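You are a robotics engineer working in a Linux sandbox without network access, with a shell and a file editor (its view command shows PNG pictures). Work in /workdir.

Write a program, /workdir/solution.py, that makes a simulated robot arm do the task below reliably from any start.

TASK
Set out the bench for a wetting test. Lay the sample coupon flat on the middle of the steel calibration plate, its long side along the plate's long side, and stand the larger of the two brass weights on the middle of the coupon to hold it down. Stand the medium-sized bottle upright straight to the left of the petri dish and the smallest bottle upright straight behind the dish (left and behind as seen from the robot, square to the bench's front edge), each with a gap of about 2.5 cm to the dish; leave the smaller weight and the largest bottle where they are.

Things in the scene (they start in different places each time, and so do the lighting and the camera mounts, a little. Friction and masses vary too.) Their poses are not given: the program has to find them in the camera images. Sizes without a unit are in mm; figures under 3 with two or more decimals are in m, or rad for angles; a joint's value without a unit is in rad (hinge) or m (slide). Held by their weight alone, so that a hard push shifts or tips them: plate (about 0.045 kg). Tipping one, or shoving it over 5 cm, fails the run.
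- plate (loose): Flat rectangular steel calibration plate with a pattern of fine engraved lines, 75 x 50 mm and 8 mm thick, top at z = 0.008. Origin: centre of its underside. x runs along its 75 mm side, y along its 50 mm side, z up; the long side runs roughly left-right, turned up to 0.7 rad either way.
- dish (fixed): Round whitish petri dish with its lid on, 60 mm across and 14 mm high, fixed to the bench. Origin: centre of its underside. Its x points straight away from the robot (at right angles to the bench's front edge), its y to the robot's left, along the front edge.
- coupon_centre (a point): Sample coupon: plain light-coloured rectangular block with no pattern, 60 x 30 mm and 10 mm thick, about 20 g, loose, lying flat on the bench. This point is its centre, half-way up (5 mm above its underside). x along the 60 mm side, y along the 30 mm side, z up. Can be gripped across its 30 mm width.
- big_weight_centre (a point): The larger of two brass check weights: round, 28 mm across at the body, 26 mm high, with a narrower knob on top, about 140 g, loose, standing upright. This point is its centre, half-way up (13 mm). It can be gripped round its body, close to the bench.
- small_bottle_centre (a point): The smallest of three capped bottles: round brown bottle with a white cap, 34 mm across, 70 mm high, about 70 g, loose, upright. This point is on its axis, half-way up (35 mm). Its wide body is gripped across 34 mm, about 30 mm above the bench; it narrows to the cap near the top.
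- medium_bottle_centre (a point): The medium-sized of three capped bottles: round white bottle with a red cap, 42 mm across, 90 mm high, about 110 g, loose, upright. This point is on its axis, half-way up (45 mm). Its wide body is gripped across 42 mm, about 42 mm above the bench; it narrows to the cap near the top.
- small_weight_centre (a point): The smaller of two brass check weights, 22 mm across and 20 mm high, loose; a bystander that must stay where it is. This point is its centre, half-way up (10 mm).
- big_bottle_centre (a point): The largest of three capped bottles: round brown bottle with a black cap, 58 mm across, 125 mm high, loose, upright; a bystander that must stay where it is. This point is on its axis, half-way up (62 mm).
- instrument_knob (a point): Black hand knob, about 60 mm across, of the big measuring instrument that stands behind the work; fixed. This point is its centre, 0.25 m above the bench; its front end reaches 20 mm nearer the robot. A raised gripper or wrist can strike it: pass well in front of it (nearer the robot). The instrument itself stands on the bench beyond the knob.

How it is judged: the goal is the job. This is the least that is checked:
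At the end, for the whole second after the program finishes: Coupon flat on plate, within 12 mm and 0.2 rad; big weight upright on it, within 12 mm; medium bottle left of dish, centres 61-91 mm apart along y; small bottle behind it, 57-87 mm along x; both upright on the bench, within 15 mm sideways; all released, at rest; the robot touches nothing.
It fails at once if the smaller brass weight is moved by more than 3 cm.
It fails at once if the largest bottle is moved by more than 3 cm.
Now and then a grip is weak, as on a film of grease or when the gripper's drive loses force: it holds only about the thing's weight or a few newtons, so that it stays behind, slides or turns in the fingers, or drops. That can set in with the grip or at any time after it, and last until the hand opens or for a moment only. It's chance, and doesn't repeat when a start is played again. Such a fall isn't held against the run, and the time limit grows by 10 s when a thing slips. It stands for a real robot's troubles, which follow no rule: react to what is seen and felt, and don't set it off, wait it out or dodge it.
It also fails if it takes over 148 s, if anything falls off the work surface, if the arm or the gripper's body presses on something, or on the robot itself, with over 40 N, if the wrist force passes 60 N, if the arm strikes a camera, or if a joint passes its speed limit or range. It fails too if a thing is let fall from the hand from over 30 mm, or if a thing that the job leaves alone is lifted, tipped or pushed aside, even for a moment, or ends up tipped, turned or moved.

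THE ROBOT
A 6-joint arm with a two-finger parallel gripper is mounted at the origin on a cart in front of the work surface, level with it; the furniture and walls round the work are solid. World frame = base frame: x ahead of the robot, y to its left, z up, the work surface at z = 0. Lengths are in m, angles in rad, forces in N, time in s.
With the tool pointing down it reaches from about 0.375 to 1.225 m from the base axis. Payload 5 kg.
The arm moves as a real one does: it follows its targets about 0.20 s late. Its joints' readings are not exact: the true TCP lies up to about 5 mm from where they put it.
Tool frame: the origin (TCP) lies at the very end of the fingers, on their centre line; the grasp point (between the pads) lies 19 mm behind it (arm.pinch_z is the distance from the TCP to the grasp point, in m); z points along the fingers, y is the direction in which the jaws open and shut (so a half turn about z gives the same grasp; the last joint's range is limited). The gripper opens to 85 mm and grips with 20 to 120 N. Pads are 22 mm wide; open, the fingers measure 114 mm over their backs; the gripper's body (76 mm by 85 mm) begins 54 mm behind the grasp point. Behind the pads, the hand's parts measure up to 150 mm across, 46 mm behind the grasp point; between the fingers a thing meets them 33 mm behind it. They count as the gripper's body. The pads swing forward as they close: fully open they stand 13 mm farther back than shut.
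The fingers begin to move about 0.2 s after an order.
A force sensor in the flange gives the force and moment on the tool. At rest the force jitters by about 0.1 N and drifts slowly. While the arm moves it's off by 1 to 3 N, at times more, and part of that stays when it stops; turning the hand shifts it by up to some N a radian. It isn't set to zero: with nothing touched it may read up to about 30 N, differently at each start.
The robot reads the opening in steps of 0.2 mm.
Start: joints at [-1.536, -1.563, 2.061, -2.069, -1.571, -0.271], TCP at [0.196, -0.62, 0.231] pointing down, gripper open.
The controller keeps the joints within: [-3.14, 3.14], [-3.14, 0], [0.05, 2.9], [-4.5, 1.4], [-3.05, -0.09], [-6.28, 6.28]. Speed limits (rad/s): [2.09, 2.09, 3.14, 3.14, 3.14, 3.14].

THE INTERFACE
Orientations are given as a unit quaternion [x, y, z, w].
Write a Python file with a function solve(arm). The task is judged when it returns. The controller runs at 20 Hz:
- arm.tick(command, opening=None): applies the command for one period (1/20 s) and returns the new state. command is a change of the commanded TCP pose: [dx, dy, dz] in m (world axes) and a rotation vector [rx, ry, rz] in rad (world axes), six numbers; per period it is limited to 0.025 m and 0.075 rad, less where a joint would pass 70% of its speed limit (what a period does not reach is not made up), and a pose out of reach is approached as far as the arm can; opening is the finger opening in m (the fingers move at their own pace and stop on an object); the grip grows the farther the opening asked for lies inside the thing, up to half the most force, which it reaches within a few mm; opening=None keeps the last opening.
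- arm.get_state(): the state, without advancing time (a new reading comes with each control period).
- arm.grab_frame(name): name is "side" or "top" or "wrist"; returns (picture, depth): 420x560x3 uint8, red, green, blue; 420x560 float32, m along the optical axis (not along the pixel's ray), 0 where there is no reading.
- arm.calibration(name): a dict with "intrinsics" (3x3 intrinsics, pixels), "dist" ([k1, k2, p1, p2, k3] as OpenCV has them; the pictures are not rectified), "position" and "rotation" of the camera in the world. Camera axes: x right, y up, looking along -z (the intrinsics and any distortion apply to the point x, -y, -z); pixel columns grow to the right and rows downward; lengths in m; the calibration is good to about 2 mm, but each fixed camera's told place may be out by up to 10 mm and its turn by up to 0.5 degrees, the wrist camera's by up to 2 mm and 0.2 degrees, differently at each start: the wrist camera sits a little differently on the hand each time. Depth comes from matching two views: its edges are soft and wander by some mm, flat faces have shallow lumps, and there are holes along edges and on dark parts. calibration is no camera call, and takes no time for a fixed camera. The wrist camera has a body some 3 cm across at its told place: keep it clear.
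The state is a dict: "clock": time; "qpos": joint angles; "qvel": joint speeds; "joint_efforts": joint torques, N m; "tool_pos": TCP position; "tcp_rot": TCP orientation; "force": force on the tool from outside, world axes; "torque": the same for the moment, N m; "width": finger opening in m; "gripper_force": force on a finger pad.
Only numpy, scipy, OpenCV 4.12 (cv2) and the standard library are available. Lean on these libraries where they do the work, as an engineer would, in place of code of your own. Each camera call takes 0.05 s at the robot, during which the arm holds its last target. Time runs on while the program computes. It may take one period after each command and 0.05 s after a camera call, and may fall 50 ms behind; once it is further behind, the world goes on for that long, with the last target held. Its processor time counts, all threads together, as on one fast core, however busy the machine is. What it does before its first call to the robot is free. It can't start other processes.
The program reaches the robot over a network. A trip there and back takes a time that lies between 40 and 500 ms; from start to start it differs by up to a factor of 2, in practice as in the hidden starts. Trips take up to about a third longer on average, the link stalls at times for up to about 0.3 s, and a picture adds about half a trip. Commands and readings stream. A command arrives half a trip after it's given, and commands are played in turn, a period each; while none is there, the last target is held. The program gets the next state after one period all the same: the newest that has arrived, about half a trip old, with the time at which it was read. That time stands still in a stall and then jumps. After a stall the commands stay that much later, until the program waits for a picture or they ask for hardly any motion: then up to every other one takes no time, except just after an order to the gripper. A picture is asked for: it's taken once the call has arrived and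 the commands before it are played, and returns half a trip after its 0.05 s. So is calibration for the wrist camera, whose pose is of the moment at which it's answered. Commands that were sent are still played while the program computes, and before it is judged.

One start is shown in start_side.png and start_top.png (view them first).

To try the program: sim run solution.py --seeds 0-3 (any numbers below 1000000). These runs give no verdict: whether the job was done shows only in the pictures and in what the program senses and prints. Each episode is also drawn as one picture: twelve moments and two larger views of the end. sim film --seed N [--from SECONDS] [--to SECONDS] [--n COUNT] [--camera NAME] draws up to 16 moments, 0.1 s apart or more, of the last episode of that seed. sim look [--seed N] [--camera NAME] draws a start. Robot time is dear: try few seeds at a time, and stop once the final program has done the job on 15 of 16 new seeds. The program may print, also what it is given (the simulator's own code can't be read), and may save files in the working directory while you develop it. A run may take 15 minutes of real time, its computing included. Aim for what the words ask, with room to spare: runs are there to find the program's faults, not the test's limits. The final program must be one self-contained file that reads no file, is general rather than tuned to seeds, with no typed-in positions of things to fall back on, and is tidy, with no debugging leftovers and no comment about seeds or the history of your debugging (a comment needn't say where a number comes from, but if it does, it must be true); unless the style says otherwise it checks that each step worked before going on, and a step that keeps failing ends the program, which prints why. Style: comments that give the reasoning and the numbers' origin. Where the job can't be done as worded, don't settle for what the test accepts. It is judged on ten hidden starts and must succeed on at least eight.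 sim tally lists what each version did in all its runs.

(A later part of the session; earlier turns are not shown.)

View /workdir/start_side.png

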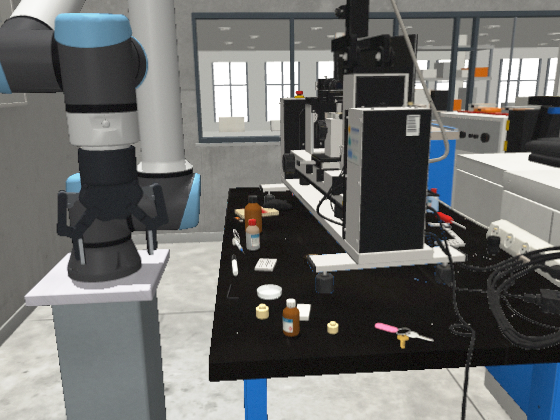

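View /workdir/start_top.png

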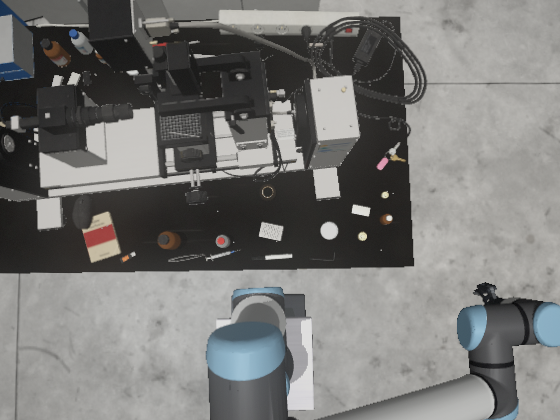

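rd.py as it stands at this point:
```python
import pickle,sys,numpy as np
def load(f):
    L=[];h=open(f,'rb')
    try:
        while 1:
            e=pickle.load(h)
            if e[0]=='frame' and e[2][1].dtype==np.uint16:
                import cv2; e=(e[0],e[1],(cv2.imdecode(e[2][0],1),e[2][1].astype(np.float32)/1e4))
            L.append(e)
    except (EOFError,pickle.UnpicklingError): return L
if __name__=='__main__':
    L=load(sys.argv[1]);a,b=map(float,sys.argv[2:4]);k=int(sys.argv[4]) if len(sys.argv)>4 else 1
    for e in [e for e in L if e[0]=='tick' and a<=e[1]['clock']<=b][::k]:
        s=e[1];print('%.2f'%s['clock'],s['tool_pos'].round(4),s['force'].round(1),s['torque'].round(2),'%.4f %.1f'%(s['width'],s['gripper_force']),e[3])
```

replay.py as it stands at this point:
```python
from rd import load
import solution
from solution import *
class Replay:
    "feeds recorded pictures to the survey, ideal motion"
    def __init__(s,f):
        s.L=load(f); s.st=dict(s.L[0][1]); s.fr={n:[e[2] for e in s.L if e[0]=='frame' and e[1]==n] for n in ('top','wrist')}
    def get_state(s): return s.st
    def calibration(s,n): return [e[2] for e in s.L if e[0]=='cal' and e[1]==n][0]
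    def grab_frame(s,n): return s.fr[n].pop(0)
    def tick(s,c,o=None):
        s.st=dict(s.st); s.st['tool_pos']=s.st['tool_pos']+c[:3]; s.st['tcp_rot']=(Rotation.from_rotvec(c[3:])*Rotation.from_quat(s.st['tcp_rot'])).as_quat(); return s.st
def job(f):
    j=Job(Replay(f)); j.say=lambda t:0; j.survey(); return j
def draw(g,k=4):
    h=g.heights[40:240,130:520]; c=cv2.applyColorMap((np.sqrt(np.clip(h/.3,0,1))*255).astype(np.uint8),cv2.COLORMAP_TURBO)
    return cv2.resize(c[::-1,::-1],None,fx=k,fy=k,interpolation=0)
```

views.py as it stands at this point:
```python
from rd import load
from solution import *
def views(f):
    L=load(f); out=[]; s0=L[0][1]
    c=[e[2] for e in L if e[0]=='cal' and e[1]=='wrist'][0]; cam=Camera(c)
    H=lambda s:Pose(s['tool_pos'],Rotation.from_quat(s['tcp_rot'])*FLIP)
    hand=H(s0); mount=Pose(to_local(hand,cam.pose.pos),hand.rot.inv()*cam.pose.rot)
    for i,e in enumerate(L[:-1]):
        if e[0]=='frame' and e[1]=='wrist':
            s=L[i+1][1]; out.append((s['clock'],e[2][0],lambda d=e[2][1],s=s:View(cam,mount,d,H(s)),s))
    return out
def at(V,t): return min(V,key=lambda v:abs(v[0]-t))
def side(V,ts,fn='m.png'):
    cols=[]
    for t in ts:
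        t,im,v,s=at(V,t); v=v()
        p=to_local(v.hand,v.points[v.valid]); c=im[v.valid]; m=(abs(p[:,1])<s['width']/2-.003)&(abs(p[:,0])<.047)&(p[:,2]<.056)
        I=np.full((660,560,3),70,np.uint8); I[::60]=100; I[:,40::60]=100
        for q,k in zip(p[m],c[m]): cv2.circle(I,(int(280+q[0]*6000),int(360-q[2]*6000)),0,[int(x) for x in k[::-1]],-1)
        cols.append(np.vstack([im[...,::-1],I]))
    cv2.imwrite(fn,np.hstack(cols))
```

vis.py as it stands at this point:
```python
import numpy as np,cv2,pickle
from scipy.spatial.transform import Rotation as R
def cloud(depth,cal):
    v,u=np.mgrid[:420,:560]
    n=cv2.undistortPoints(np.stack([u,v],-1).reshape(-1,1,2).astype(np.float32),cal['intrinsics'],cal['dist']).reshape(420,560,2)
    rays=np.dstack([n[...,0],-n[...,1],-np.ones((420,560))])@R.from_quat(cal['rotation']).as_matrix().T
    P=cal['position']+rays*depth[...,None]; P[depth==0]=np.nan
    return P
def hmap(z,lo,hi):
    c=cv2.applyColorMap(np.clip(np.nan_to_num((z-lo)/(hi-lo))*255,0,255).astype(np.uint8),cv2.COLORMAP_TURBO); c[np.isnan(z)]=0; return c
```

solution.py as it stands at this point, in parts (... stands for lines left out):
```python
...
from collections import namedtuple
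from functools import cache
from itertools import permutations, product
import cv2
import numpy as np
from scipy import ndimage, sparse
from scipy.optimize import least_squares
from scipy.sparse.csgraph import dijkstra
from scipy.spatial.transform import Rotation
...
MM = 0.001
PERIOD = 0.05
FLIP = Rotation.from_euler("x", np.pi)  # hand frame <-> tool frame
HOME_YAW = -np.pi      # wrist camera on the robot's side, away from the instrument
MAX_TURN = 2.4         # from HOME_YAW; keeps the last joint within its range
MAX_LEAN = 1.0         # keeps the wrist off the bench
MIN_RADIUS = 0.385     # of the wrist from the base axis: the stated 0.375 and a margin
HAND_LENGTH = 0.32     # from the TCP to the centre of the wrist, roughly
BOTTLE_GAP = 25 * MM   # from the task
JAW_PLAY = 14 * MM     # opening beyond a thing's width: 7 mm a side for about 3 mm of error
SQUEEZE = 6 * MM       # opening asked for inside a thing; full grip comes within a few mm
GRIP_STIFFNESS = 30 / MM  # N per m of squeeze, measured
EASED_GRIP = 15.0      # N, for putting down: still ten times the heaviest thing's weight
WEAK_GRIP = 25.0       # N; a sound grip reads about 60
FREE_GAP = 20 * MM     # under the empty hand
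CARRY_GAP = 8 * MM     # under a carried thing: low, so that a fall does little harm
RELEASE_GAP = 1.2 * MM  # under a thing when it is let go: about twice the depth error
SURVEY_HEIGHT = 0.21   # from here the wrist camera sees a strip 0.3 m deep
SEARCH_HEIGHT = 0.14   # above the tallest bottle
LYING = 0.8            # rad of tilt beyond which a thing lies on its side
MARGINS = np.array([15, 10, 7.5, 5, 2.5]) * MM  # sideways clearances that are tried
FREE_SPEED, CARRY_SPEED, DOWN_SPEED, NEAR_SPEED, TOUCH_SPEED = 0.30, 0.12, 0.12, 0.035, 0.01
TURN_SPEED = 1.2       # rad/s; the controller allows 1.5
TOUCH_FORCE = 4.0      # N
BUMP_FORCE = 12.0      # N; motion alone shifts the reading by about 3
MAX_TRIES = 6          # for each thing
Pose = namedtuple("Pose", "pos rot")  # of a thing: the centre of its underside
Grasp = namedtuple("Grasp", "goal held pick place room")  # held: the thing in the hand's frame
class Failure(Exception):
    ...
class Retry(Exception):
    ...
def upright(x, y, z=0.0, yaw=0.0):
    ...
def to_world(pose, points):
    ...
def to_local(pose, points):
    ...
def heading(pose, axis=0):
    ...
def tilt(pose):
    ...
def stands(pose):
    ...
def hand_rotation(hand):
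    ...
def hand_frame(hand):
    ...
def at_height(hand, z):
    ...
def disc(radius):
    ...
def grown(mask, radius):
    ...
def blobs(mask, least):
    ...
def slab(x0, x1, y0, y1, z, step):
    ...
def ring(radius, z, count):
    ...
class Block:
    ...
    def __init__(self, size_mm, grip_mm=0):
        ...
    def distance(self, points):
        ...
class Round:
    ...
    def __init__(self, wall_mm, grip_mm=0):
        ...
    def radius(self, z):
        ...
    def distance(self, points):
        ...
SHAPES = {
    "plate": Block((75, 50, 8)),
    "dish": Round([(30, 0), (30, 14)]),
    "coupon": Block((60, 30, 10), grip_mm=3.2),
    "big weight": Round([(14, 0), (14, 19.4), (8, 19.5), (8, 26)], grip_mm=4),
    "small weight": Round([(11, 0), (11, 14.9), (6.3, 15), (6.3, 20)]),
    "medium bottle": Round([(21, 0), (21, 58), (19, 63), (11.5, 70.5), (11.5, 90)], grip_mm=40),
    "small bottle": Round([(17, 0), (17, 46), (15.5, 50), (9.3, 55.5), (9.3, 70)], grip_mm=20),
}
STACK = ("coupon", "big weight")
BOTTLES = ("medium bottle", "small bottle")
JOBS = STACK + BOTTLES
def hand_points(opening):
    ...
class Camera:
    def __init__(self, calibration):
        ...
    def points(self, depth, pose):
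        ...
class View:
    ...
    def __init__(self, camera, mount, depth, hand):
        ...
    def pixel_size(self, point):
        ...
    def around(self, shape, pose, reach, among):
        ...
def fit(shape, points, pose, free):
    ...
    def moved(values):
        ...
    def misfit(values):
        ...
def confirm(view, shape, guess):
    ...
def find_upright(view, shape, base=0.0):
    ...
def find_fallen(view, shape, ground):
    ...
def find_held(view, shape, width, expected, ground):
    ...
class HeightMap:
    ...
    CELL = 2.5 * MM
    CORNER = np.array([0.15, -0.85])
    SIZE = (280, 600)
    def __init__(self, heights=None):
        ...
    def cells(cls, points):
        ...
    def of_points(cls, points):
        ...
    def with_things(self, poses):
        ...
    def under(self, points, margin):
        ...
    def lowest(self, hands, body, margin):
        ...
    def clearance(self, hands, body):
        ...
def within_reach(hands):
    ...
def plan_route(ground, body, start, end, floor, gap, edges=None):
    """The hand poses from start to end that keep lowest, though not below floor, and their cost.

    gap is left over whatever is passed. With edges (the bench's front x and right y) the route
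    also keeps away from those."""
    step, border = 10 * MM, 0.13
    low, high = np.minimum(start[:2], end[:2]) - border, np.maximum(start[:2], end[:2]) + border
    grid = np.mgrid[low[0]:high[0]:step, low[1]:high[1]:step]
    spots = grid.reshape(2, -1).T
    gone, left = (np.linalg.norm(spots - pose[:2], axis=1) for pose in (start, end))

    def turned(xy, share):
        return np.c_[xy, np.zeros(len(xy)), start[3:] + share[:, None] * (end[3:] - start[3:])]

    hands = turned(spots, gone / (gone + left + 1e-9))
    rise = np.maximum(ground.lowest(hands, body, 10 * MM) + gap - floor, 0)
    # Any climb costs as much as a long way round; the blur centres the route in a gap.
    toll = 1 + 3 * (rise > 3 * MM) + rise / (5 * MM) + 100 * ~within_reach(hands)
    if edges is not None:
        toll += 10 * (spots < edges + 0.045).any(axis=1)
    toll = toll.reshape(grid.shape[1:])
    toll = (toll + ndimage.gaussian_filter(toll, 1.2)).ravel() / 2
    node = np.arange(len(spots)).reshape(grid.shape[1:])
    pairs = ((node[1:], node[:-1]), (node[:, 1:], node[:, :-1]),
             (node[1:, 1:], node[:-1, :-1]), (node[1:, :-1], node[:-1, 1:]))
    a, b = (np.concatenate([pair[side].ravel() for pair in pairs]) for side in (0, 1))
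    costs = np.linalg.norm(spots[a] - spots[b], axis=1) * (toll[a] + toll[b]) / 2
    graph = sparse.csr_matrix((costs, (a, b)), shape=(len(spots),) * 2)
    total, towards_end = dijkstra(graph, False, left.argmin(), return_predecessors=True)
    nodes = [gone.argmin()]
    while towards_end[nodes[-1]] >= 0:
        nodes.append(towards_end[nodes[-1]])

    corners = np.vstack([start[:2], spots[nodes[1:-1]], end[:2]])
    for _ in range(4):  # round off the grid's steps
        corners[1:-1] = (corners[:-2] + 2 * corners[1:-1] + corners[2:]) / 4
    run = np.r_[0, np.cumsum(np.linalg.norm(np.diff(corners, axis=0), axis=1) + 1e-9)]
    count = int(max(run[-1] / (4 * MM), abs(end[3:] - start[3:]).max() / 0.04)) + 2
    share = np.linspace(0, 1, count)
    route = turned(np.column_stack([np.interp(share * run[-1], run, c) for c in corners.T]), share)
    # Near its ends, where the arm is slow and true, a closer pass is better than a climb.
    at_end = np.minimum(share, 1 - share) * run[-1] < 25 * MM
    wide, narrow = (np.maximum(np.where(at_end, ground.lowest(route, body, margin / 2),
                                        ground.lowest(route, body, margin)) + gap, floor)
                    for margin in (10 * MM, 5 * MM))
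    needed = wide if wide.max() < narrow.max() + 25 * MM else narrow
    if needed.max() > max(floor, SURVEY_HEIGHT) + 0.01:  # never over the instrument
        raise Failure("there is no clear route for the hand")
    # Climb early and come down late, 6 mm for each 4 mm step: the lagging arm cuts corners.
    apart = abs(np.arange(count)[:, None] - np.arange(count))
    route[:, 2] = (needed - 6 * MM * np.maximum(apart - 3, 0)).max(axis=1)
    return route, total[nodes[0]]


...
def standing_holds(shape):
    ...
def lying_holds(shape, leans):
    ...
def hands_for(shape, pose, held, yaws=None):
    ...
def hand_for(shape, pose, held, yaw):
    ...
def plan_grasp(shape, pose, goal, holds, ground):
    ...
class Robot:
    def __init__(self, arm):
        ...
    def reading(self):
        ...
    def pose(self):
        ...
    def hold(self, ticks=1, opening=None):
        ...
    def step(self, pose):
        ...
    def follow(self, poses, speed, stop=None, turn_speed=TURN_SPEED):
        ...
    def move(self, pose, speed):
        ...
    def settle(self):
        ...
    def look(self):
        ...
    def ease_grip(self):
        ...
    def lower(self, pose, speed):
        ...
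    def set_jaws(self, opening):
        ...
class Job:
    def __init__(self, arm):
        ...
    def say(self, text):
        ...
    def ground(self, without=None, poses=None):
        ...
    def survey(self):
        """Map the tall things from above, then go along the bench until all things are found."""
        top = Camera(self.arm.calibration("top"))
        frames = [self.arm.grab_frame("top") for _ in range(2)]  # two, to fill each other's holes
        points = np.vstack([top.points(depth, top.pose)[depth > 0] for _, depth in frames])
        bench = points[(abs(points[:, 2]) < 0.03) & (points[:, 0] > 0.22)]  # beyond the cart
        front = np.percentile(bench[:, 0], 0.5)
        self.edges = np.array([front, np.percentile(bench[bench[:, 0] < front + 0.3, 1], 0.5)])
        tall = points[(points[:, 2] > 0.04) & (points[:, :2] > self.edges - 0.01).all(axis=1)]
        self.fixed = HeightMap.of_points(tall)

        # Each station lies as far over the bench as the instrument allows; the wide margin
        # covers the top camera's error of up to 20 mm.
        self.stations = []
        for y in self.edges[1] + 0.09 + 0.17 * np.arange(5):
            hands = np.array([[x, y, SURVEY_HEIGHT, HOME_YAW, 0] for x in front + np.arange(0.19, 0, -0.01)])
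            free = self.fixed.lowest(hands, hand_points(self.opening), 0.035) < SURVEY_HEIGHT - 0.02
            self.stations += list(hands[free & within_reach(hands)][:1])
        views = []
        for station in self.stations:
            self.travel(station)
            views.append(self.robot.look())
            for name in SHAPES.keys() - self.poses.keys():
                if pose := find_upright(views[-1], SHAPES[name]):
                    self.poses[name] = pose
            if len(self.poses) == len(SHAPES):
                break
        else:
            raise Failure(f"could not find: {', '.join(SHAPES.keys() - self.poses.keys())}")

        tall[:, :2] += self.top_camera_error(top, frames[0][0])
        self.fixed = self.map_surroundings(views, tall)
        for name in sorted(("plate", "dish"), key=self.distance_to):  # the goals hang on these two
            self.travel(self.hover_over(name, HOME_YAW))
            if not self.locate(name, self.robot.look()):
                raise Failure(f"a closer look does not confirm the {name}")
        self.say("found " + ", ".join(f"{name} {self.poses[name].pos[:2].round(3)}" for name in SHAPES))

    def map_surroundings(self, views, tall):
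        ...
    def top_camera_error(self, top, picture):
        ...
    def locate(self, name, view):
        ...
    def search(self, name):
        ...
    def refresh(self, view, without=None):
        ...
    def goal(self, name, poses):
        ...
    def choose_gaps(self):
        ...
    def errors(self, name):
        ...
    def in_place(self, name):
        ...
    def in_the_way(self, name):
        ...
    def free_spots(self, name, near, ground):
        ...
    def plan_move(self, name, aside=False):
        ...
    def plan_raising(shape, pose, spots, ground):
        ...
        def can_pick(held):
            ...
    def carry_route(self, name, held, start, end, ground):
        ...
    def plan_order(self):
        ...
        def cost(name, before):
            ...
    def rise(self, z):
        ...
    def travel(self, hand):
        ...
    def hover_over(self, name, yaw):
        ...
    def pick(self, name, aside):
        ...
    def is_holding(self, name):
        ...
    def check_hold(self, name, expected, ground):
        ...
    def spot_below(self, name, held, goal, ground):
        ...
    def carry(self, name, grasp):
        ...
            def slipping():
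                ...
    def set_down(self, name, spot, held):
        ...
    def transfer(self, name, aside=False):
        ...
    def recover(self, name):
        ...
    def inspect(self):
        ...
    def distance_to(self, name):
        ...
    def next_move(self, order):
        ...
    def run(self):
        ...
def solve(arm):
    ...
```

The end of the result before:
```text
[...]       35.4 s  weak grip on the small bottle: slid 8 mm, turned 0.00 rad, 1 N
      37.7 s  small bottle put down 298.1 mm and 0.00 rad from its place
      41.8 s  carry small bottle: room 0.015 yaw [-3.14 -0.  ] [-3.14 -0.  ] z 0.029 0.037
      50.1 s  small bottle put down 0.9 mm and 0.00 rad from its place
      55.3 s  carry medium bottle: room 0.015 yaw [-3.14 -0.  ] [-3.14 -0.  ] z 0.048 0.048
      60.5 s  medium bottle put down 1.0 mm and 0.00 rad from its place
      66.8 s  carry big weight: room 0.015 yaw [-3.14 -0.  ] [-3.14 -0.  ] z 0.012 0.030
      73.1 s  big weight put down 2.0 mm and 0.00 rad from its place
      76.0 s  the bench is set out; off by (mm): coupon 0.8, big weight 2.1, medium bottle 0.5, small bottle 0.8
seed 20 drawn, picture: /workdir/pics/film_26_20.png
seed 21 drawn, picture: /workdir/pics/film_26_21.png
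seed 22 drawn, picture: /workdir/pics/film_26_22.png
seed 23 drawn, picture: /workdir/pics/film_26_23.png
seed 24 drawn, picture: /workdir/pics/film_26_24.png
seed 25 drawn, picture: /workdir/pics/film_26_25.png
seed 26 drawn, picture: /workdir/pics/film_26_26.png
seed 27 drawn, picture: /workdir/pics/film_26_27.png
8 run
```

```bash
cd /workdir; python3 - <<'E'
from rd import *
import glob
for f in sorted(glob.glob('d/r_*')):
    T=[e for e in load(f) if e[0]=='tick']; o=.085; last=1; out=[]; seg=[]
    for e in T:
        if e[3] is not None and abs(e[3]-o)>1e-6:
            if seg and min(abs(o-w+.006) for w in (.03,.028,.034,.042))<1e-5:
                t0=[s['clock'] for s in seg if s['gripper_force']>.3]
                if t0:
                    low=[s for s in seg if s['clock']>t0[0]+.12 and s['gripper_force']<45]
                    if low: out.append('w%.0f grip@%.1f weak %.1f-%.1f of %.1f f%.0f'%(o*1e3+6,t0[0],low[0]['clock']-t0[0],low[-1]['clock']-t0[0],seg[-1]['clock']-t0[0],np.median([s['gripper_force'] for s in low])))
            o=e[3]; seg=[]
        seg.append(e[1])
    print(f,out)
E
cat > inject.txt <<'E'

# dev only: weaken the grip a given distance into each thing's first carry; optionally hide the signal
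class Weak:
    def __init__(s,a,job):
        s.a=a; s.on=False; s.done=set(); s.job=job; s.name=None; s.rng=np.random.default_rng()
        s.get_state=a.get_state; s.grab_frame=a.grab_frame; s.calibration=a.calibration
    def tick(s,c,o=None):
        if s.name and s.name not in s.done and not s.on:
            s.gone+=np.hypot(c[0],c[1])
            if s.gone>s.at:
                s.on=True; s.done.add(s.name); s.w=SHAPES[s.name].width; s.seen=dict(s.r); s.silent=s.rng.random()<.6
                print('   INJECT',s.name,'silent' if s.silent else 'felt',s.r['tool_pos'].round(3)); o=s.w-.0001; s.first=True
        if s.on and o is not None and not s.first:
            if o>s.w+.005: s.on=False
            else: o=None
        s.first=False
        s.r=s.a.tick(c,o)
        if s.on and s.silent:
            s.r=dict(s.r)
            if s.r['gripper_force']>0 or SHAPES[s.name].height>.05: s.r['gripper_force']=59.; s.r['width']=s.seen['width']
            else: s.r['width']=s.w-SQUEEZE
        return s.r
_init=Job.__init__; _carry=Job.carry
def init(self,arm): self.wk=Weak(arm,self); _init(self,self.wk)
def carry(self,name,g):
    w=self.wk; w.name=name; w.gone=0; L=np.linalg.norm(g.pick[:2]-g.place[:2])
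    w.at=L*w.rng.uniform(.1,1.) if name in BOTTLES else L-w.rng.uniform(0.01,.05)
    if len(w.done)>=3: w.at=9
    try: return _carry(self,name,g)
    finally:
        if not w.on: w.name=None
Job.__init__=init; Job.carry=carry
E
cat solution.py inject.txt harness.txt > dev.py; sim run dev.py --seeds 30-33
```

```text
d/r_05680.pkl []
d/r_07320.pkl ['w30 grip@16.3 weak 0.3-2.1 of 2.1 f0', 'w34 grip@33.9 weak 0.2-1.8 of 1.8 f1']
d/r_07872.pkl []
d/r_08335.pkl ['w28 grip@65.7 weak 1.3-1.3 of 3.7 f20']
d/r_09120.pkl []
d/r_12123.pkl []
d/r_12627.pkl []
d/r_12702.pkl ['w34 grip@62.3 weak 2.3-2.3 of 5.8 f13', 'w28 grip@87.4 weak 0.2-1.8 of 1.8 f7']
d/r_12842.pkl ['w34 grip@14.9 weak 0.2-1.8 of 1.8 f2', 'w34 grip@21.9 weak 0.6-0.7 of 1.2 f7']
d/r_14217.pkl []
d/r_14242.pkl ['w28 grip@22.1 weak 1.8-1.8 of 7.8 f12']
d/r_14487.pkl ['w30 grip@14.6 weak 0.3-1.5 of 1.5 f5']
d/r_14634.pkl []
d/r_15850.pkl []
d/r_16686.pkl ['w34 grip@48.1 weak 4.9-5.2 of 5.2 f9']
d/r_17788.pkl []
d/r_18149.pkl []
d/r_19355.pkl []
d/r_21164.pkl []
d/r_28744.pkl ['w30 grip@15.6 weak 0.2-2.2 of 2.2 f0', 'w30 grip@22.2 weak 1.6-1.7 of 5.2 f6']
d/r_29411.pkl ['w34 grip@33.0 weak 0.2-1.8 of 1.8 f7']
d/r_31305.pkl ['w42 grip@14.6 weak 0.3-1.8 of 1.8 f10', 'w42 grip@20.9 weak 0.3-1.8 of 1.8 f7']
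seed 30: ran (85.53 s, 0.85 s of it while the program computed)
  peaks (forces smoothed over 0.04 s; joint_speed as a share of its limit): {'wrist_N': 11.18, 'joint_speed': 0.44}
  printed:
    d/r_21440.pkl
       9.6 s  found plate [ 0.427 -0.046], dish [ 0.44  -0.224], coupon [ 0.558 -0.425], big weight [0.422 0.122], small weight [ 0.518 -0.349], medium bottle [ 0.455 -0.418], small bottle [ 0.417 -0.337]
       9.6 s  order: small bottle, coupon, big weight, medium bottle
      15.0 s  carry small bottle: room 0.005 yaw [-3.4  0. ] [-3.14 -0.  ] z 0.031 0.031
       INJECT small bottle silent [ 0.418 -0.334  0.031]
      17.5 s  weak grip on the small bottle: slid 9 mm, turned 0.01 rad, 59 N
      20.0 s  small bottle put down 0.6 mm and 0.00 rad from its place
      25.6 s  carry coupon: room 0.01 yaw [-1.95 -0.  ] [-1.48  0.  ] z 0.012 0.032
       INJECT coupon silent [ 0.38  -0.26   0.021]
      34.9 s  coupon put down 4.1 mm and 0.01 rad from its place
      41.0 s  weak grip on the big weight: slid 8 mm, turned 0.02 rad, 7 N
      43.3 s  big weight put down 167.5 mm and 0.00 rad from its place
      47.3 s  carry big weight: room 0.015 yaw [-3.14 -0.  ] [-3.14 -0.  ] z 0.012 0.030
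       INJECT big weight silent [0.474 0.05  0.012]
      50.4 s  the big weight has slipped out of the fingers
      56.6 s  weak grip on the big weight: slid 8 mm, turned 0.03 rad, 8 N
      58.8 s  big weight put down 63.2 mm and 0.00 rad from its place
      63.4 s  carry big weight: room 0.015 yaw [-2.88 -0.  ] [-2.88 -0.  ] z 0.012 0.030
      68.5 s  big weight put down 0.6 mm and 0.00 rad from its place
      74.4 s  carry medium bottle: room 0.015 yaw [-3.14 -0.  ] [-3.14 -0.  ] z 0.048 0.062
      81.6 s  medium bottle put down 0.7 mm and 0.00 rad from its place
      84.2 s  the bench is set out; off by (mm): coupon 3.8, big weight 0.8, medium bottle 0.9, small bottle 0.9
seed 31: ran (101.84 s, 0.91 s of it while the program computed)
  peaks (forces smoothed over 0.04 s; joint_speed as a share of its limit): {'wrist_N': 20.69, 'joint_speed': 0.39}
  printed:
    d/r_15625.pkl
      10.3 s  found plate [ 0.435 -0.255], dish [ 0.441 -0.059], coupon [ 0.475 -0.425], big weight [ 0.404 -0.346], small weight [0.414 0.132], medium bottle [ 0.552 -0.424], small bottle [ 0.515 -0.333]
      10.3 s  order: small bottle, medium bottle, coupon, big weight
      16.7 s  carry small bottle: room 0.015 yaw [-2.09 -0.  ] [-2.09 -0.  ] z 0.028 0.036
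       INJECT small bottle silent [ 0.511 -0.327  0.029]
      20.7 s  the small bottle has slipped out of the fingers
      28.4 s  carry small bottle: room 0.015 yaw [-3.14 -0.  ] [-3.14 -0.  ] z 0.028 0.028
      34.1 s  small bottle put down 1.5 mm and 0.00 rad from its place
      40.0 s  carry medium bottle: room 0.015 yaw [-3.14 -0.  ] [-3.14 -0.  ] z 0.048 0.062
      41.2 s  carry medium bottle: room 0.015 yaw [-3.14 -0.  ] [-3.14 -0.  ] z 0.048 0.062
       INJECT medium bottle silent [ 0.432 -0.068  0.063]
      47.8 s  weak grip on the medium bottle: slid 12 mm, turned 0.07 rad, 59 N
      52.1 s  medium bottle put down 7.4 mm and 0.00 rad from its place
      56.7 s  carry medium bottle: room 0.015 yaw [-3.14 -0.  ] [-3.14 -0.  ] z 0.048 0.048
      61.1 s  medium bottle put down 1.0 mm and 0.00 rad from its place
      67.4 s  carry coupon: room 0.015 yaw [-2.54 -0.  ] [-1.64 -0.  ] z 0.011 0.019
       INJECT coupon silent [ 0.484 -0.311  0.019]
      73.9 s  coupon put down 16.9 mm and 0.24 rad from its place
      81.1 s  carry coupon: room 0.015 yaw [-4.79  0.  ] [-4.56  0.  ] z 0.019 0.019
      86.2 s  coupon put down 0.9 mm and 0.00 rad from its place
      91.4 s  carry big weight: room 0.015 yaw [-3.93  0.  ] [-3.93  0.  ] z 0.012 0.030
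      96.8 s  big weight put down 0.7 mm and 0.00 rad from its place
     100.4 s  the bench is set out; off by (mm): coupon 1.3, big weight 1.0, medium bottle 0.8, small bottle 1.8
seed 32: ran (74.66 s, 1.01 s of it while the program computed)
  peaks (forces smoothed over 0.04 s; joint_speed as a share of its limit): {'wrist_N': 12.53, 'joint_speed': 0.39}
  printed:
    d/r_13598.pkl
       9.6 s  found plate [ 0.436 -0.22 ], dish [ 0.424 -0.04 ], coupon [ 0.475 -0.436], big weight [ 0.401 -0.348], small weight [0.419 0.123], medium bottle [ 0.569 -0.427], small bottle [ 0.525 -0.351]
       9.6 s  order: small bottle, medium bottle, coupon, big weight
      15.3 s  carry small bottle: room 0.015 yaw [-3.4  0. ] [-3.4  0. ] z 0.029 0.037
       INJECT small bottle silent [ 0.488 -0.116  0.031]
      19.3 s  weak grip on the small bottle: slid 10 mm, turned 0.00 rad, 59 N
      21.6 s  small bottle put down 3.9 mm and 0.00 rad from its place
      27.5 s  carry medium bottle: room 0.015 yaw [-3.14 -0.  ] [-3.14 -0.  ] z 0.048 0.062
       INJECT medium bottle silent [ 0.495 -0.289  0.051]
      33.0 s  the medium bottle has slipped out of the fingers
      40.1 s  carry medium bottle: room 0.015 yaw [-3.14 -0.  ] [-3.14 -0.  ] z 0.048 0.062
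      46.3 s  medium bottle put down 0.5 mm and 0.00 rad from its place
      52.5 s  carry coupon: room 0.015 yaw [-2.83 -0.  ] [-1.84 -0.  ] z 0.012 0.020
       INJECT coupon silent [ 0.48  -0.29   0.019]
      59.0 s  coupon put down 2.9 mm and 0.02 rad from its place
      64.6 s  carry big weight: room 0.015 yaw [-3.14 -0.  ] [-3.14 -0.  ] z 0.012 0.030
      70.4 s  big weight put down 1.0 mm and 0.00 rad from its place
      73.3 s  the bench is set out; off by (mm): coupon 1.7, big weight 1.5, medium bottle 0.0, small bottle 3.7
seed 33: ran (87.69 s, 0.92 s of it while the program computed)
  peaks (forces smoothed over 0.04 s; joint_speed as a share of its limit): {'wrist_N': 12.53, 'joint_speed': 0.41}
  printed:
    d/r_11136.pkl
       9.9 s  found plate [ 0.432 -0.244], dish [ 0.429 -0.04 ], coupon [0.418 0.122], big weight [ 0.46  -0.436], small weight [ 0.553 -0.436], medium bottle [ 0.503 -0.327], small bottle [ 0.396 -0.336]
       9.9 s  order: coupon, medium bottle, small bottle, big weight
      16.8 s  carry coupon: room 0.01 yaw [-4.3  0. ] [-5.05  0.  ] z 0.011 0.022
       INJECT coupon felt [ 0.439 -0.156  0.014]
      21.6 s  weak grip on the coupon: slid 0 mm, turned 0.00 rad, 3 N
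      21.6 s  carry coupon: room 0.01 yaw [-4.3  0. ] [-5.05  0.  ] z 0.019 0.019
      23.4 s  weak grip on the coupon: slid 0 mm, turned 0.00 rad, 3 N
      26.5 s  coupon put down 1.7 mm and 0.00 rad from its place
      32.5 s  carry medium bottle: room 0.015 yaw [-3.14 -0.  ] [-3.14 -0.  ] z 0.048 0.066
       INJECT medium bottle felt [ 0.5   -0.049  0.049]
      37.1 s  weak grip on the medium bottle: slid 12 mm, turned 0.00 rad, 0 N
      39.4 s  medium bottle put down 61.2 mm and 0.00 rad from its place
      43.7 s  carry medium bottle: room 0.015 yaw [-3.14 -0.  ] [-3.14 -0.  ] z 0.048 0.048
      48.6 s  medium bottle put down 0.2 mm and 0.00 rad from its place
      54.5 s  carry small bottle: room 0.015 yaw [-3.14 -0.  ] [-3.14 -0.  ] z 0.028 0.036
       INJECT small bottle silent [ 0.378 -0.303  0.032]
      56.8 s  the hand bumped into something
      64.0 s  carry small bottle: room 0.015 yaw [-3.14 -0.  ] [-3.14 -0.  ] z 0.028 0.046
      71.0 s  small bottle put down 0.8 mm and 0.00 rad from its place
      76.9 s  carry big weight: room 0.015 yaw [-3.14 -0.  ] [-3.14 -0.  ] z 0.012 0.030
      83.3 s  big weight put down 0.6 mm and 0.00 rad from its place
      86.3 s  the bench is set out; off by (mm): coupon 1.7, big weight 1.0, medium bottle 0.2, small bottle 0.2
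seed 30 drawn, picture: /workdir/pics/film_30_30.png
seed 31 drawn, picture: /workdir/pics/film_30_31.png
seed 32 drawn, picture: /workdir/pics/film_30_32.png
seed 33 drawn, picture: /workdir/pics/film_30_33.png
4 run
```

```bash
cd /workdir; python3 rd.py d/r_11136.pkl 55.3 57 2; sed -i 's/raised = view.clear \& (view.z > 3.5 \* MM)/raised = view.clear \& (view.z > 2.2 * MM)/' solution.py; python3 - <<'E'
from replay import *
fs='11136 13598 15625 21440 07320 12842 09120 07872'.split()
I=[draw(job(f'd/r_{f}.pkl').ground(),2) for f in fs]
cv2.imwrite('m.png',np.vstack([np.hstack(I[i:i+2]) for i in range(0,8,2)]))
E
```

View /workdir/m.png

```text
55.30 [ 0.3901 -0.326   0.0288] [ 1.8 -2.5  8.2] [ 0.02 -0.03 -0.  ] 0.0313 59.4 None
55.40 [ 0.3854 -0.3174  0.0291] [ 2.1 -1.7  7.2] [ 0.05 -0.02 -0.01] 0.0313 59.4 None
55.50 [ 0.3805 -0.3081  0.0305] [ 1.5 -0.7  7.5] [ 0.06  0.02 -0.02] 0.0313 59.4 None
55.60 [ 0.3764 -0.2985  0.0329] [1.2 0.1 8.3] [ 0.05  0.03 -0.01] 0.0313 59.4 0.0339
55.70 [ 0.3739 -0.2882  0.0351] [ 1.6 -1.6  8.2] [ 0.05  0.03 -0.02] 0.0313 59.4 None
55.80 [ 0.373  -0.2771  0.0361] [ 2.1 -2.1  9.2] [ 0.08  0.02 -0.01] 0.0313 59.4 None
55.90 [ 0.3736 -0.2657  0.0366] [ 3.1 -1.5  9.8] [ 0.08  0.01 -0.03] 0.0339 0.0 None
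56.00 [ 0.3745 -0.2539  0.0368] [ 1.9 -1.5 10. ] [-0.16 -0.06  0.  ] 0.0339 0.6 None
56.10 [ 0.3759 -0.243   0.0374] [ 3.1 -3.8 18.4] [-0.88 -0.41  0.02] 0.0339 4.4 None
56.20 [ 0.3766 -0.2316  0.0368] [ 2.  -3.9 22.4] [-0.66 -0.25  0.01] 0.0339 5.6 None
56.30 [ 0.3762 -0.2255  0.0359] [ 3.   0.5 11.2] [ 0.23 -0.11 -0.  ] 0.0339 1.2 None
56.40 [ 0.3758 -0.2289  0.036 ] [2.5 0.3 9.2] [ 0.23 -0.02 -0.01] 0.0339 0.0 None
56.50 [ 0.3756 -0.2375  0.0365] [ 3.5  1.8 14. ] [ 1.02 -0.39 -0.03] 0.0339 2.4 None
56.60 [ 0.3748 -0.2482  0.0368] [ 3.5  1.3 11.6] [ 0.35 -0.16 -0.03] 0.0339 1.9 None
56.70 [ 0.3736 -0.2596  0.0368] [2.6 0.9 8.2] [ 0.11  0.03 -0.01] 0.0339 1.6 None
56.80 [ 0.3727 -0.2712  0.0367] [ 2.8 -0.5  7.8] [ 0.09  0.01 -0.01] 0.0339 1.7 None
56.90 [ 0.373  -0.2823  0.0357] [ 1.7 -0.3 11.7] [ 0.15 -0.01 -0.02] 0.0339 1.5 None
57.00 [ 0.3738 -0.2901  0.0345] [ 3.1 -1.3 10.2] [ 0.03 -0.01 -0.02] 0.0339 0.3 None
```

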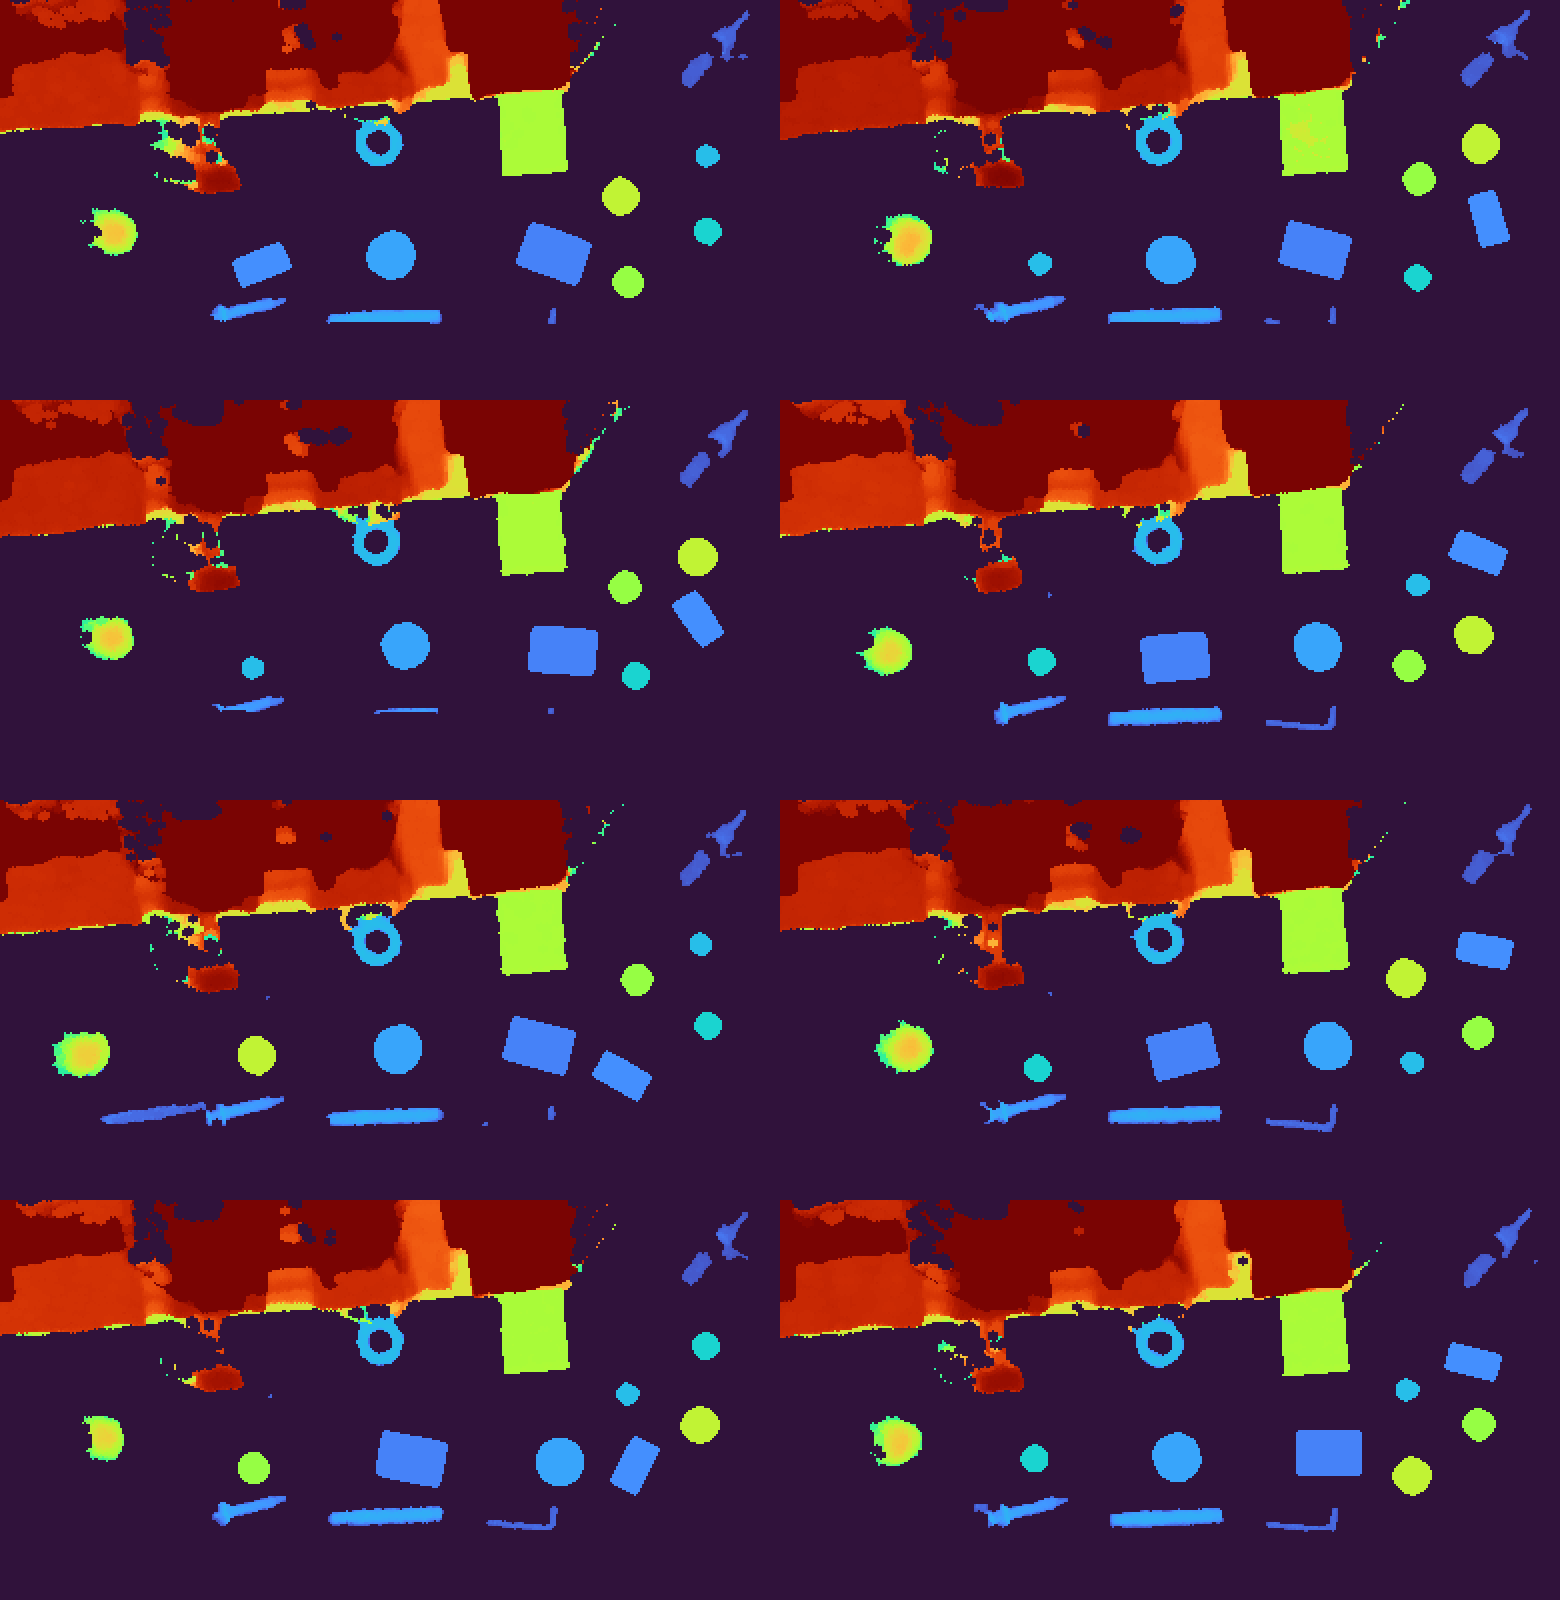

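```bash
cd /workdir; python3 - <<'E'
s=open('solution.py').read()
def rep(a,b,n=1):
    global s
    assert s.count(a)==n,(a,s.count(a)); s=s.replace(a,b)
rep('''        self.fixed = self.map_surroundings(views, tall)
        for name in sorted(("plate", "dish"), key=self.distance_to):  # the goals hang on these two
            self.travel(self.hover_over(name, HOME_YAW))
            if not self.locate(name, self.robot.look()):
                raise Failure(f"a closer look does not confirm the {name}")
''','''        self.fixed = self.map_surroundings(views, tall)
        for name in sorted(("plate", "dish"), key=self.distance_to):  # the goals hang on these two
            self.travel(self.hover_over(name, HOME_YAW))
            views.append(self.robot.look())
            if not self.locate(name, views[-1]):
                raise Failure(f"a closer look does not confirm the {name}")
        self.fixed = self.map_surroundings(views, tall)  # now with the bench's front strip
''')
rep("3 * (rise > 3 * MM)","3 * (rise > 2 * MM)")
open('solution.py','w').write(s)
E
cat > drop.txt <<'E'

# dev only: let the coupon, then the weight, go half over an edge; then only redo the stack
_po=Job.plan_order
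def _plan_order(self):
    for k in range(99):
        try: open('d/case%d'%k,'x'); break
        except FileExistsError: pass
    global JOBS
    order=[n for n in _po(self) if n in STACK]; self.inspect=lambda:0
    ip=self.in_place; self.in_place=lambda n: n in BOTTLES or ip(n)
    offs={'coupon':[(.046,0),(0,.030),(.02,.034)][k%3],'big weight':[(0,.019),(.034,0),(0,.017)][k%3]}
    sd=self.set_down
    def set_down(name,spot,held):
        if name in offs and spot.pos[2]>0:
            d=spot.rot.apply([*offs.pop(name),0]); d*=np.sign(d[0]+(d[1] if abs(d[1])>abs(d[0]) else 0)); r=self.robot
            r.move(r.pose+[d[0],d[1],0,0,0],.05); r.settle(); r.hold(12,SHAPES[name].width+.002); r.hold(10,SHAPES[name].width-SQUEEZE)
            print('DROP',name,d.round(3)); raise Retry('dropped')
        sd(name,spot,held)
    self.set_down=set_down
    se=self.search
    def search(n): se(n); print('   at',self.poses[n].pos.round(3),self.poses[n].rot.as_euler('ZYX').round(2))
    self.search=search
    return order
Job.plan_order=_plan_order
E
rm -f d/case*; cat solution.py drop.txt harness.txt > dev.py; sim run dev.py --seeds 34-36
```

```text
seed 34: ran (44.01 s, 0.9 s of it while the program computed)
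  peaks (forces smoothed over 0.04 s; joint_speed as a share of its limit): {'wrist_N': 13.35, 'joint_speed': 0.39}
  printed:
    d/r_32003.pkl
       9.7 s  found plate [ 0.422 -0.029], dish [ 0.433 -0.227], coupon [ 0.402 -0.34 ], big weight [ 0.471 -0.441], small weight [0.432 0.138], medium bottle [ 0.511 -0.335], small bottle [ 0.553 -0.415]
       9.7 s  order: coupon, big weight
      15.8 s  carry coupon: room 0.015 yaw [-2.35 -0.  ] [-1.4  0. ] z 0.011 0.025
    DROP coupon [ 0.03   0.005 -0.   ]
      22.3 s  dropped
       at [ 0.459 -0.024  0.004] [1.75 0.   0.32]
      31.3 s  the fingers closed to 24 mm on the coupon
       at [ 0.457 -0.027  0.004] [ 1.74 -0.    0.3 ]
      36.1 s  the fingers closed to 24 mm on the coupon
       at [ 0.459 -0.027  0.004] [1.72 0.01 0.29]
      41.2 s  the fingers closed to 25 mm on the coupon
       at [ 0.46  -0.027  0.   ] [1.72 0.   0.  ]
      42.6 s  giving up: there is no room to move: coupon, big weight
seed 35: ran (11.36 s, 0.12 s of it while the program computed)
  peaks (forces smoothed over 0.04 s; joint_speed as a share of its limit): {'wrist_N': 1.47, 'joint_speed': 0.39}
  printed:
    d/r_07123.pkl
      10.0 s  giving up: could not find: medium bottle
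seed 36: ran (65.06 s, 0.79 s of it while the program computed)
  peaks (forces smoothed over 0.04 s; joint_speed as a share of its limit): {'wrist_N': 7.64, 'joint_speed': 0.43}
  printed:
    d/r_10767.pkl
       9.9 s  found plate [ 0.425 -0.046], dish [ 0.436 -0.237], coupon [ 0.569 -0.431], big weight [0.409 0.124], small weight [ 0.458 -0.429], medium bottle [ 0.408 -0.342], small bottle [ 0.518 -0.349]
       9.9 s  order: coupon, big weight
      16.1 s  carry coupon: room 0.01 yaw [-2.68 -0.  ] [-1.73 -0.  ] z 0.012 0.082
    DROP coupon [0.007 0.045 0.   ]
      24.7 s  dropped
       at [0.433 0.001 0.006] [ 1.43  0.2  -0.01]
      37.6 s  the coupon is not where it was
       at [0.433 0.001 0.006] [ 1.42  0.19 -0.03]
      50.2 s  the coupon is not where it was
      63.7 s  giving up: the coupon is nowhere to be seen
seed 34 drawn, picture: /workdir/pics/film_33_34.png
seed 35 drawn, picture: /workdir/pics/film_33_35.png
seed 36 drawn, picture: /workdir/pics/film_33_36.png
3 run
```

```bash
cd /workdir; python3 - <<'E'
from views import *
from vis import hmap
V=views('d/r_07123.pkl'); W=views('d/r_10767.pkl'); print([round(v[0],1) for v in W])
cols=[]
for t,im,v,s in V[:2]+V[3:4]+[x for x in W if x[0]>25][:3]:
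    w=v(); z=np.where(w.clear,w.z,np.nan); print(round(t,1),s['tool_pos'].round(3),s['width'])
    cols.append(np.vstack([im[...,::-1],hmap(z,-.005,.1 if len(cols)<3 else .03)]))
cv2.imwrite('m.png',np.vstack([np.hstack(cols[:3]),np.hstack(cols[3:])]))
E
```

View /workdir/m.png

```text
[3.5, 5.2, 6.8, 8.2, 9.9, 12.6, 16.1, 22.1, 26.2, 28.4, 30.0, 32.3, 35.1, 37.6, 38.7, 41.0, 42.7, 44.9, 47.7, 50.2, 51.4, 53.6, 55.3, 57.5, 60.3, 63.7]
3.5 [ 0.504 -0.407  0.21 ] 0.085424
5.1 [ 0.504 -0.237  0.211] 0.085424
8.4 [0.444 0.103 0.211] 0.085424
26.2 [ 0.432 -0.     0.139] 0.043928
28.4 [ 0.501 -0.069  0.209] 0.043928
30.0 [0.441 0.101 0.209] 0.043928
```

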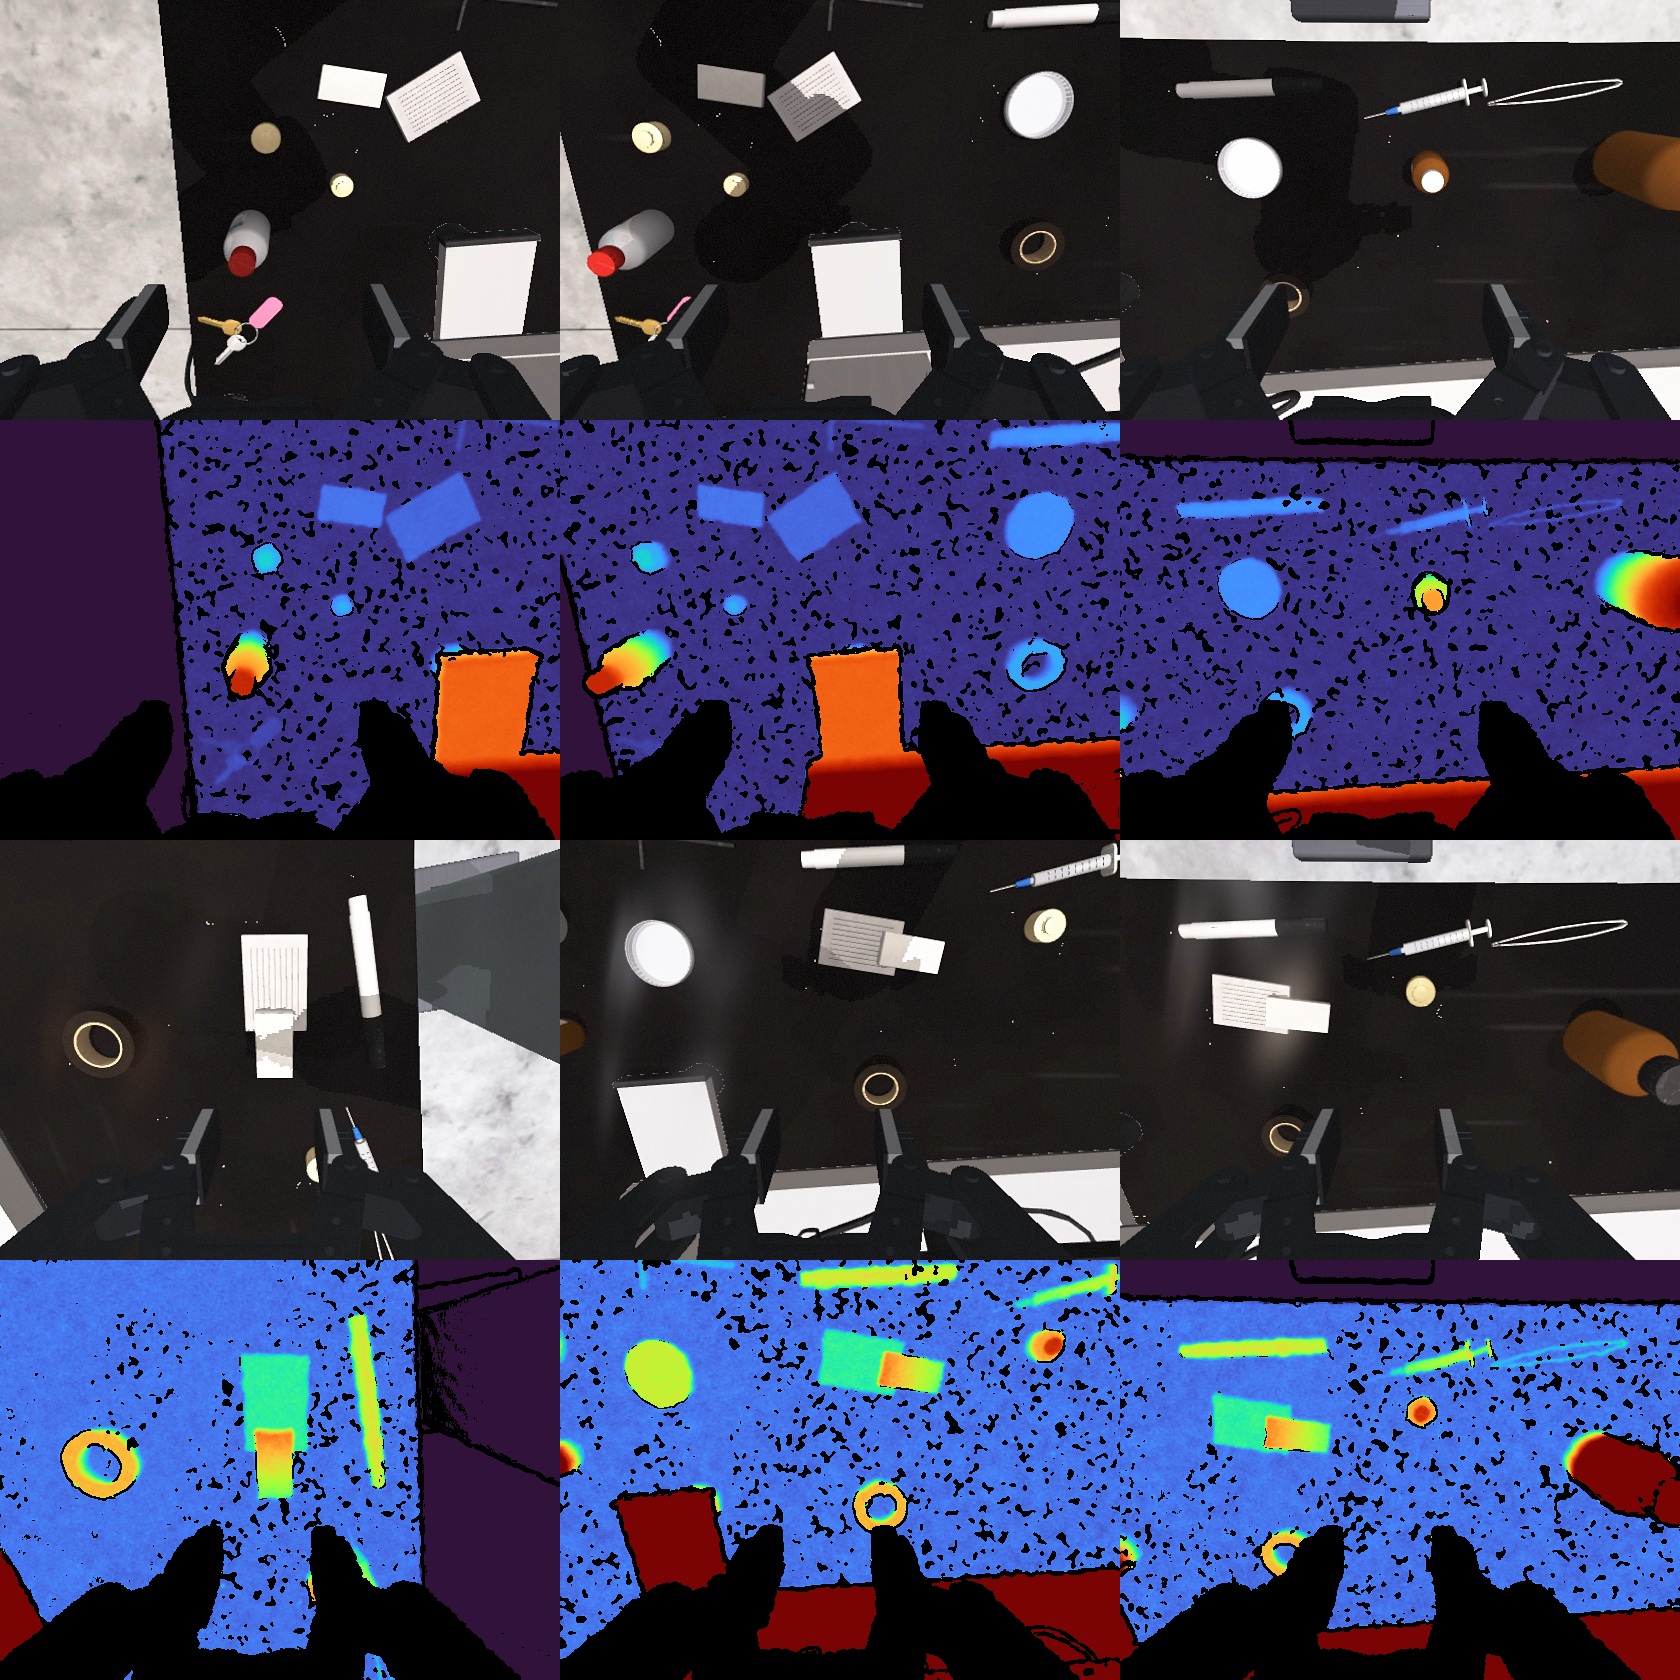

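```bash
cd /workdir; python3 - <<'E'
from views import *
import solution as S, replay
V=views('d/r_07123.pkl')
_fit=S.fit
def fit(sh,p,pose,free):
    r=_fit(sh,p,pose,free); print('   fit',len(p),r[0].pos.round(4),r[0].rot.as_euler('ZYX').round(2),round(r[1],2),to_world(r[0],sh.outline)[:,2].min().round(4)); return r
_m=cv2.minAreaRect
def mar(p): r=_m(p); print('  rect',np.round(r[0]),np.round(r[1],1),len(p)); return r
j=replay.job('d/r_10767.pkl')
S.fit=fit; cv2.minAreaRect=mar
for k in (0,1): print(k); find_upright(V[k][2](),SHAPES['medium bottle'])
W=views('d/r_10767.pkl')
for t in (26.2,28.4,35.1,37.6): print(t); find_fallen(at(W,t)[2](),SHAPES['coupon'],j.ground('coupon'))
E
```

```text
0
  rect [ 555. -435.] [17. 21.] 395
1
  rect [ 555. -435.] [16.9 23.4] 464
26.2
  rect [433.   2.] [63.6 32.2] 2520
   fit 2520 [0.4315 0.0023 0.0107] [ 1.46 -0.03  0.04] 0.61 0.0092
28.4
  rect [434.   3.] [62.5 32. ] 2101
   fit 2101 [0.4355 0.0018 0.0108] [ 1.34 -0.04  0.05] 0.56 0.0088
35.1
  rect [442. 524.] [153.7  64.5] 8937
  rect [436.  14.] [36.9 34.7] 1336
   fit 1336 [0.437  0.0255 0.0007] [ 1.42  0.21 -0.01] 0.95 -0.0056
37.6
  rect [433.   3.] [63.4 32. ] 3318
   fit 3318 [0.4318 0.002  0.0106] [ 1.45 -0.01 -0.01] 0.58 0.0101
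```

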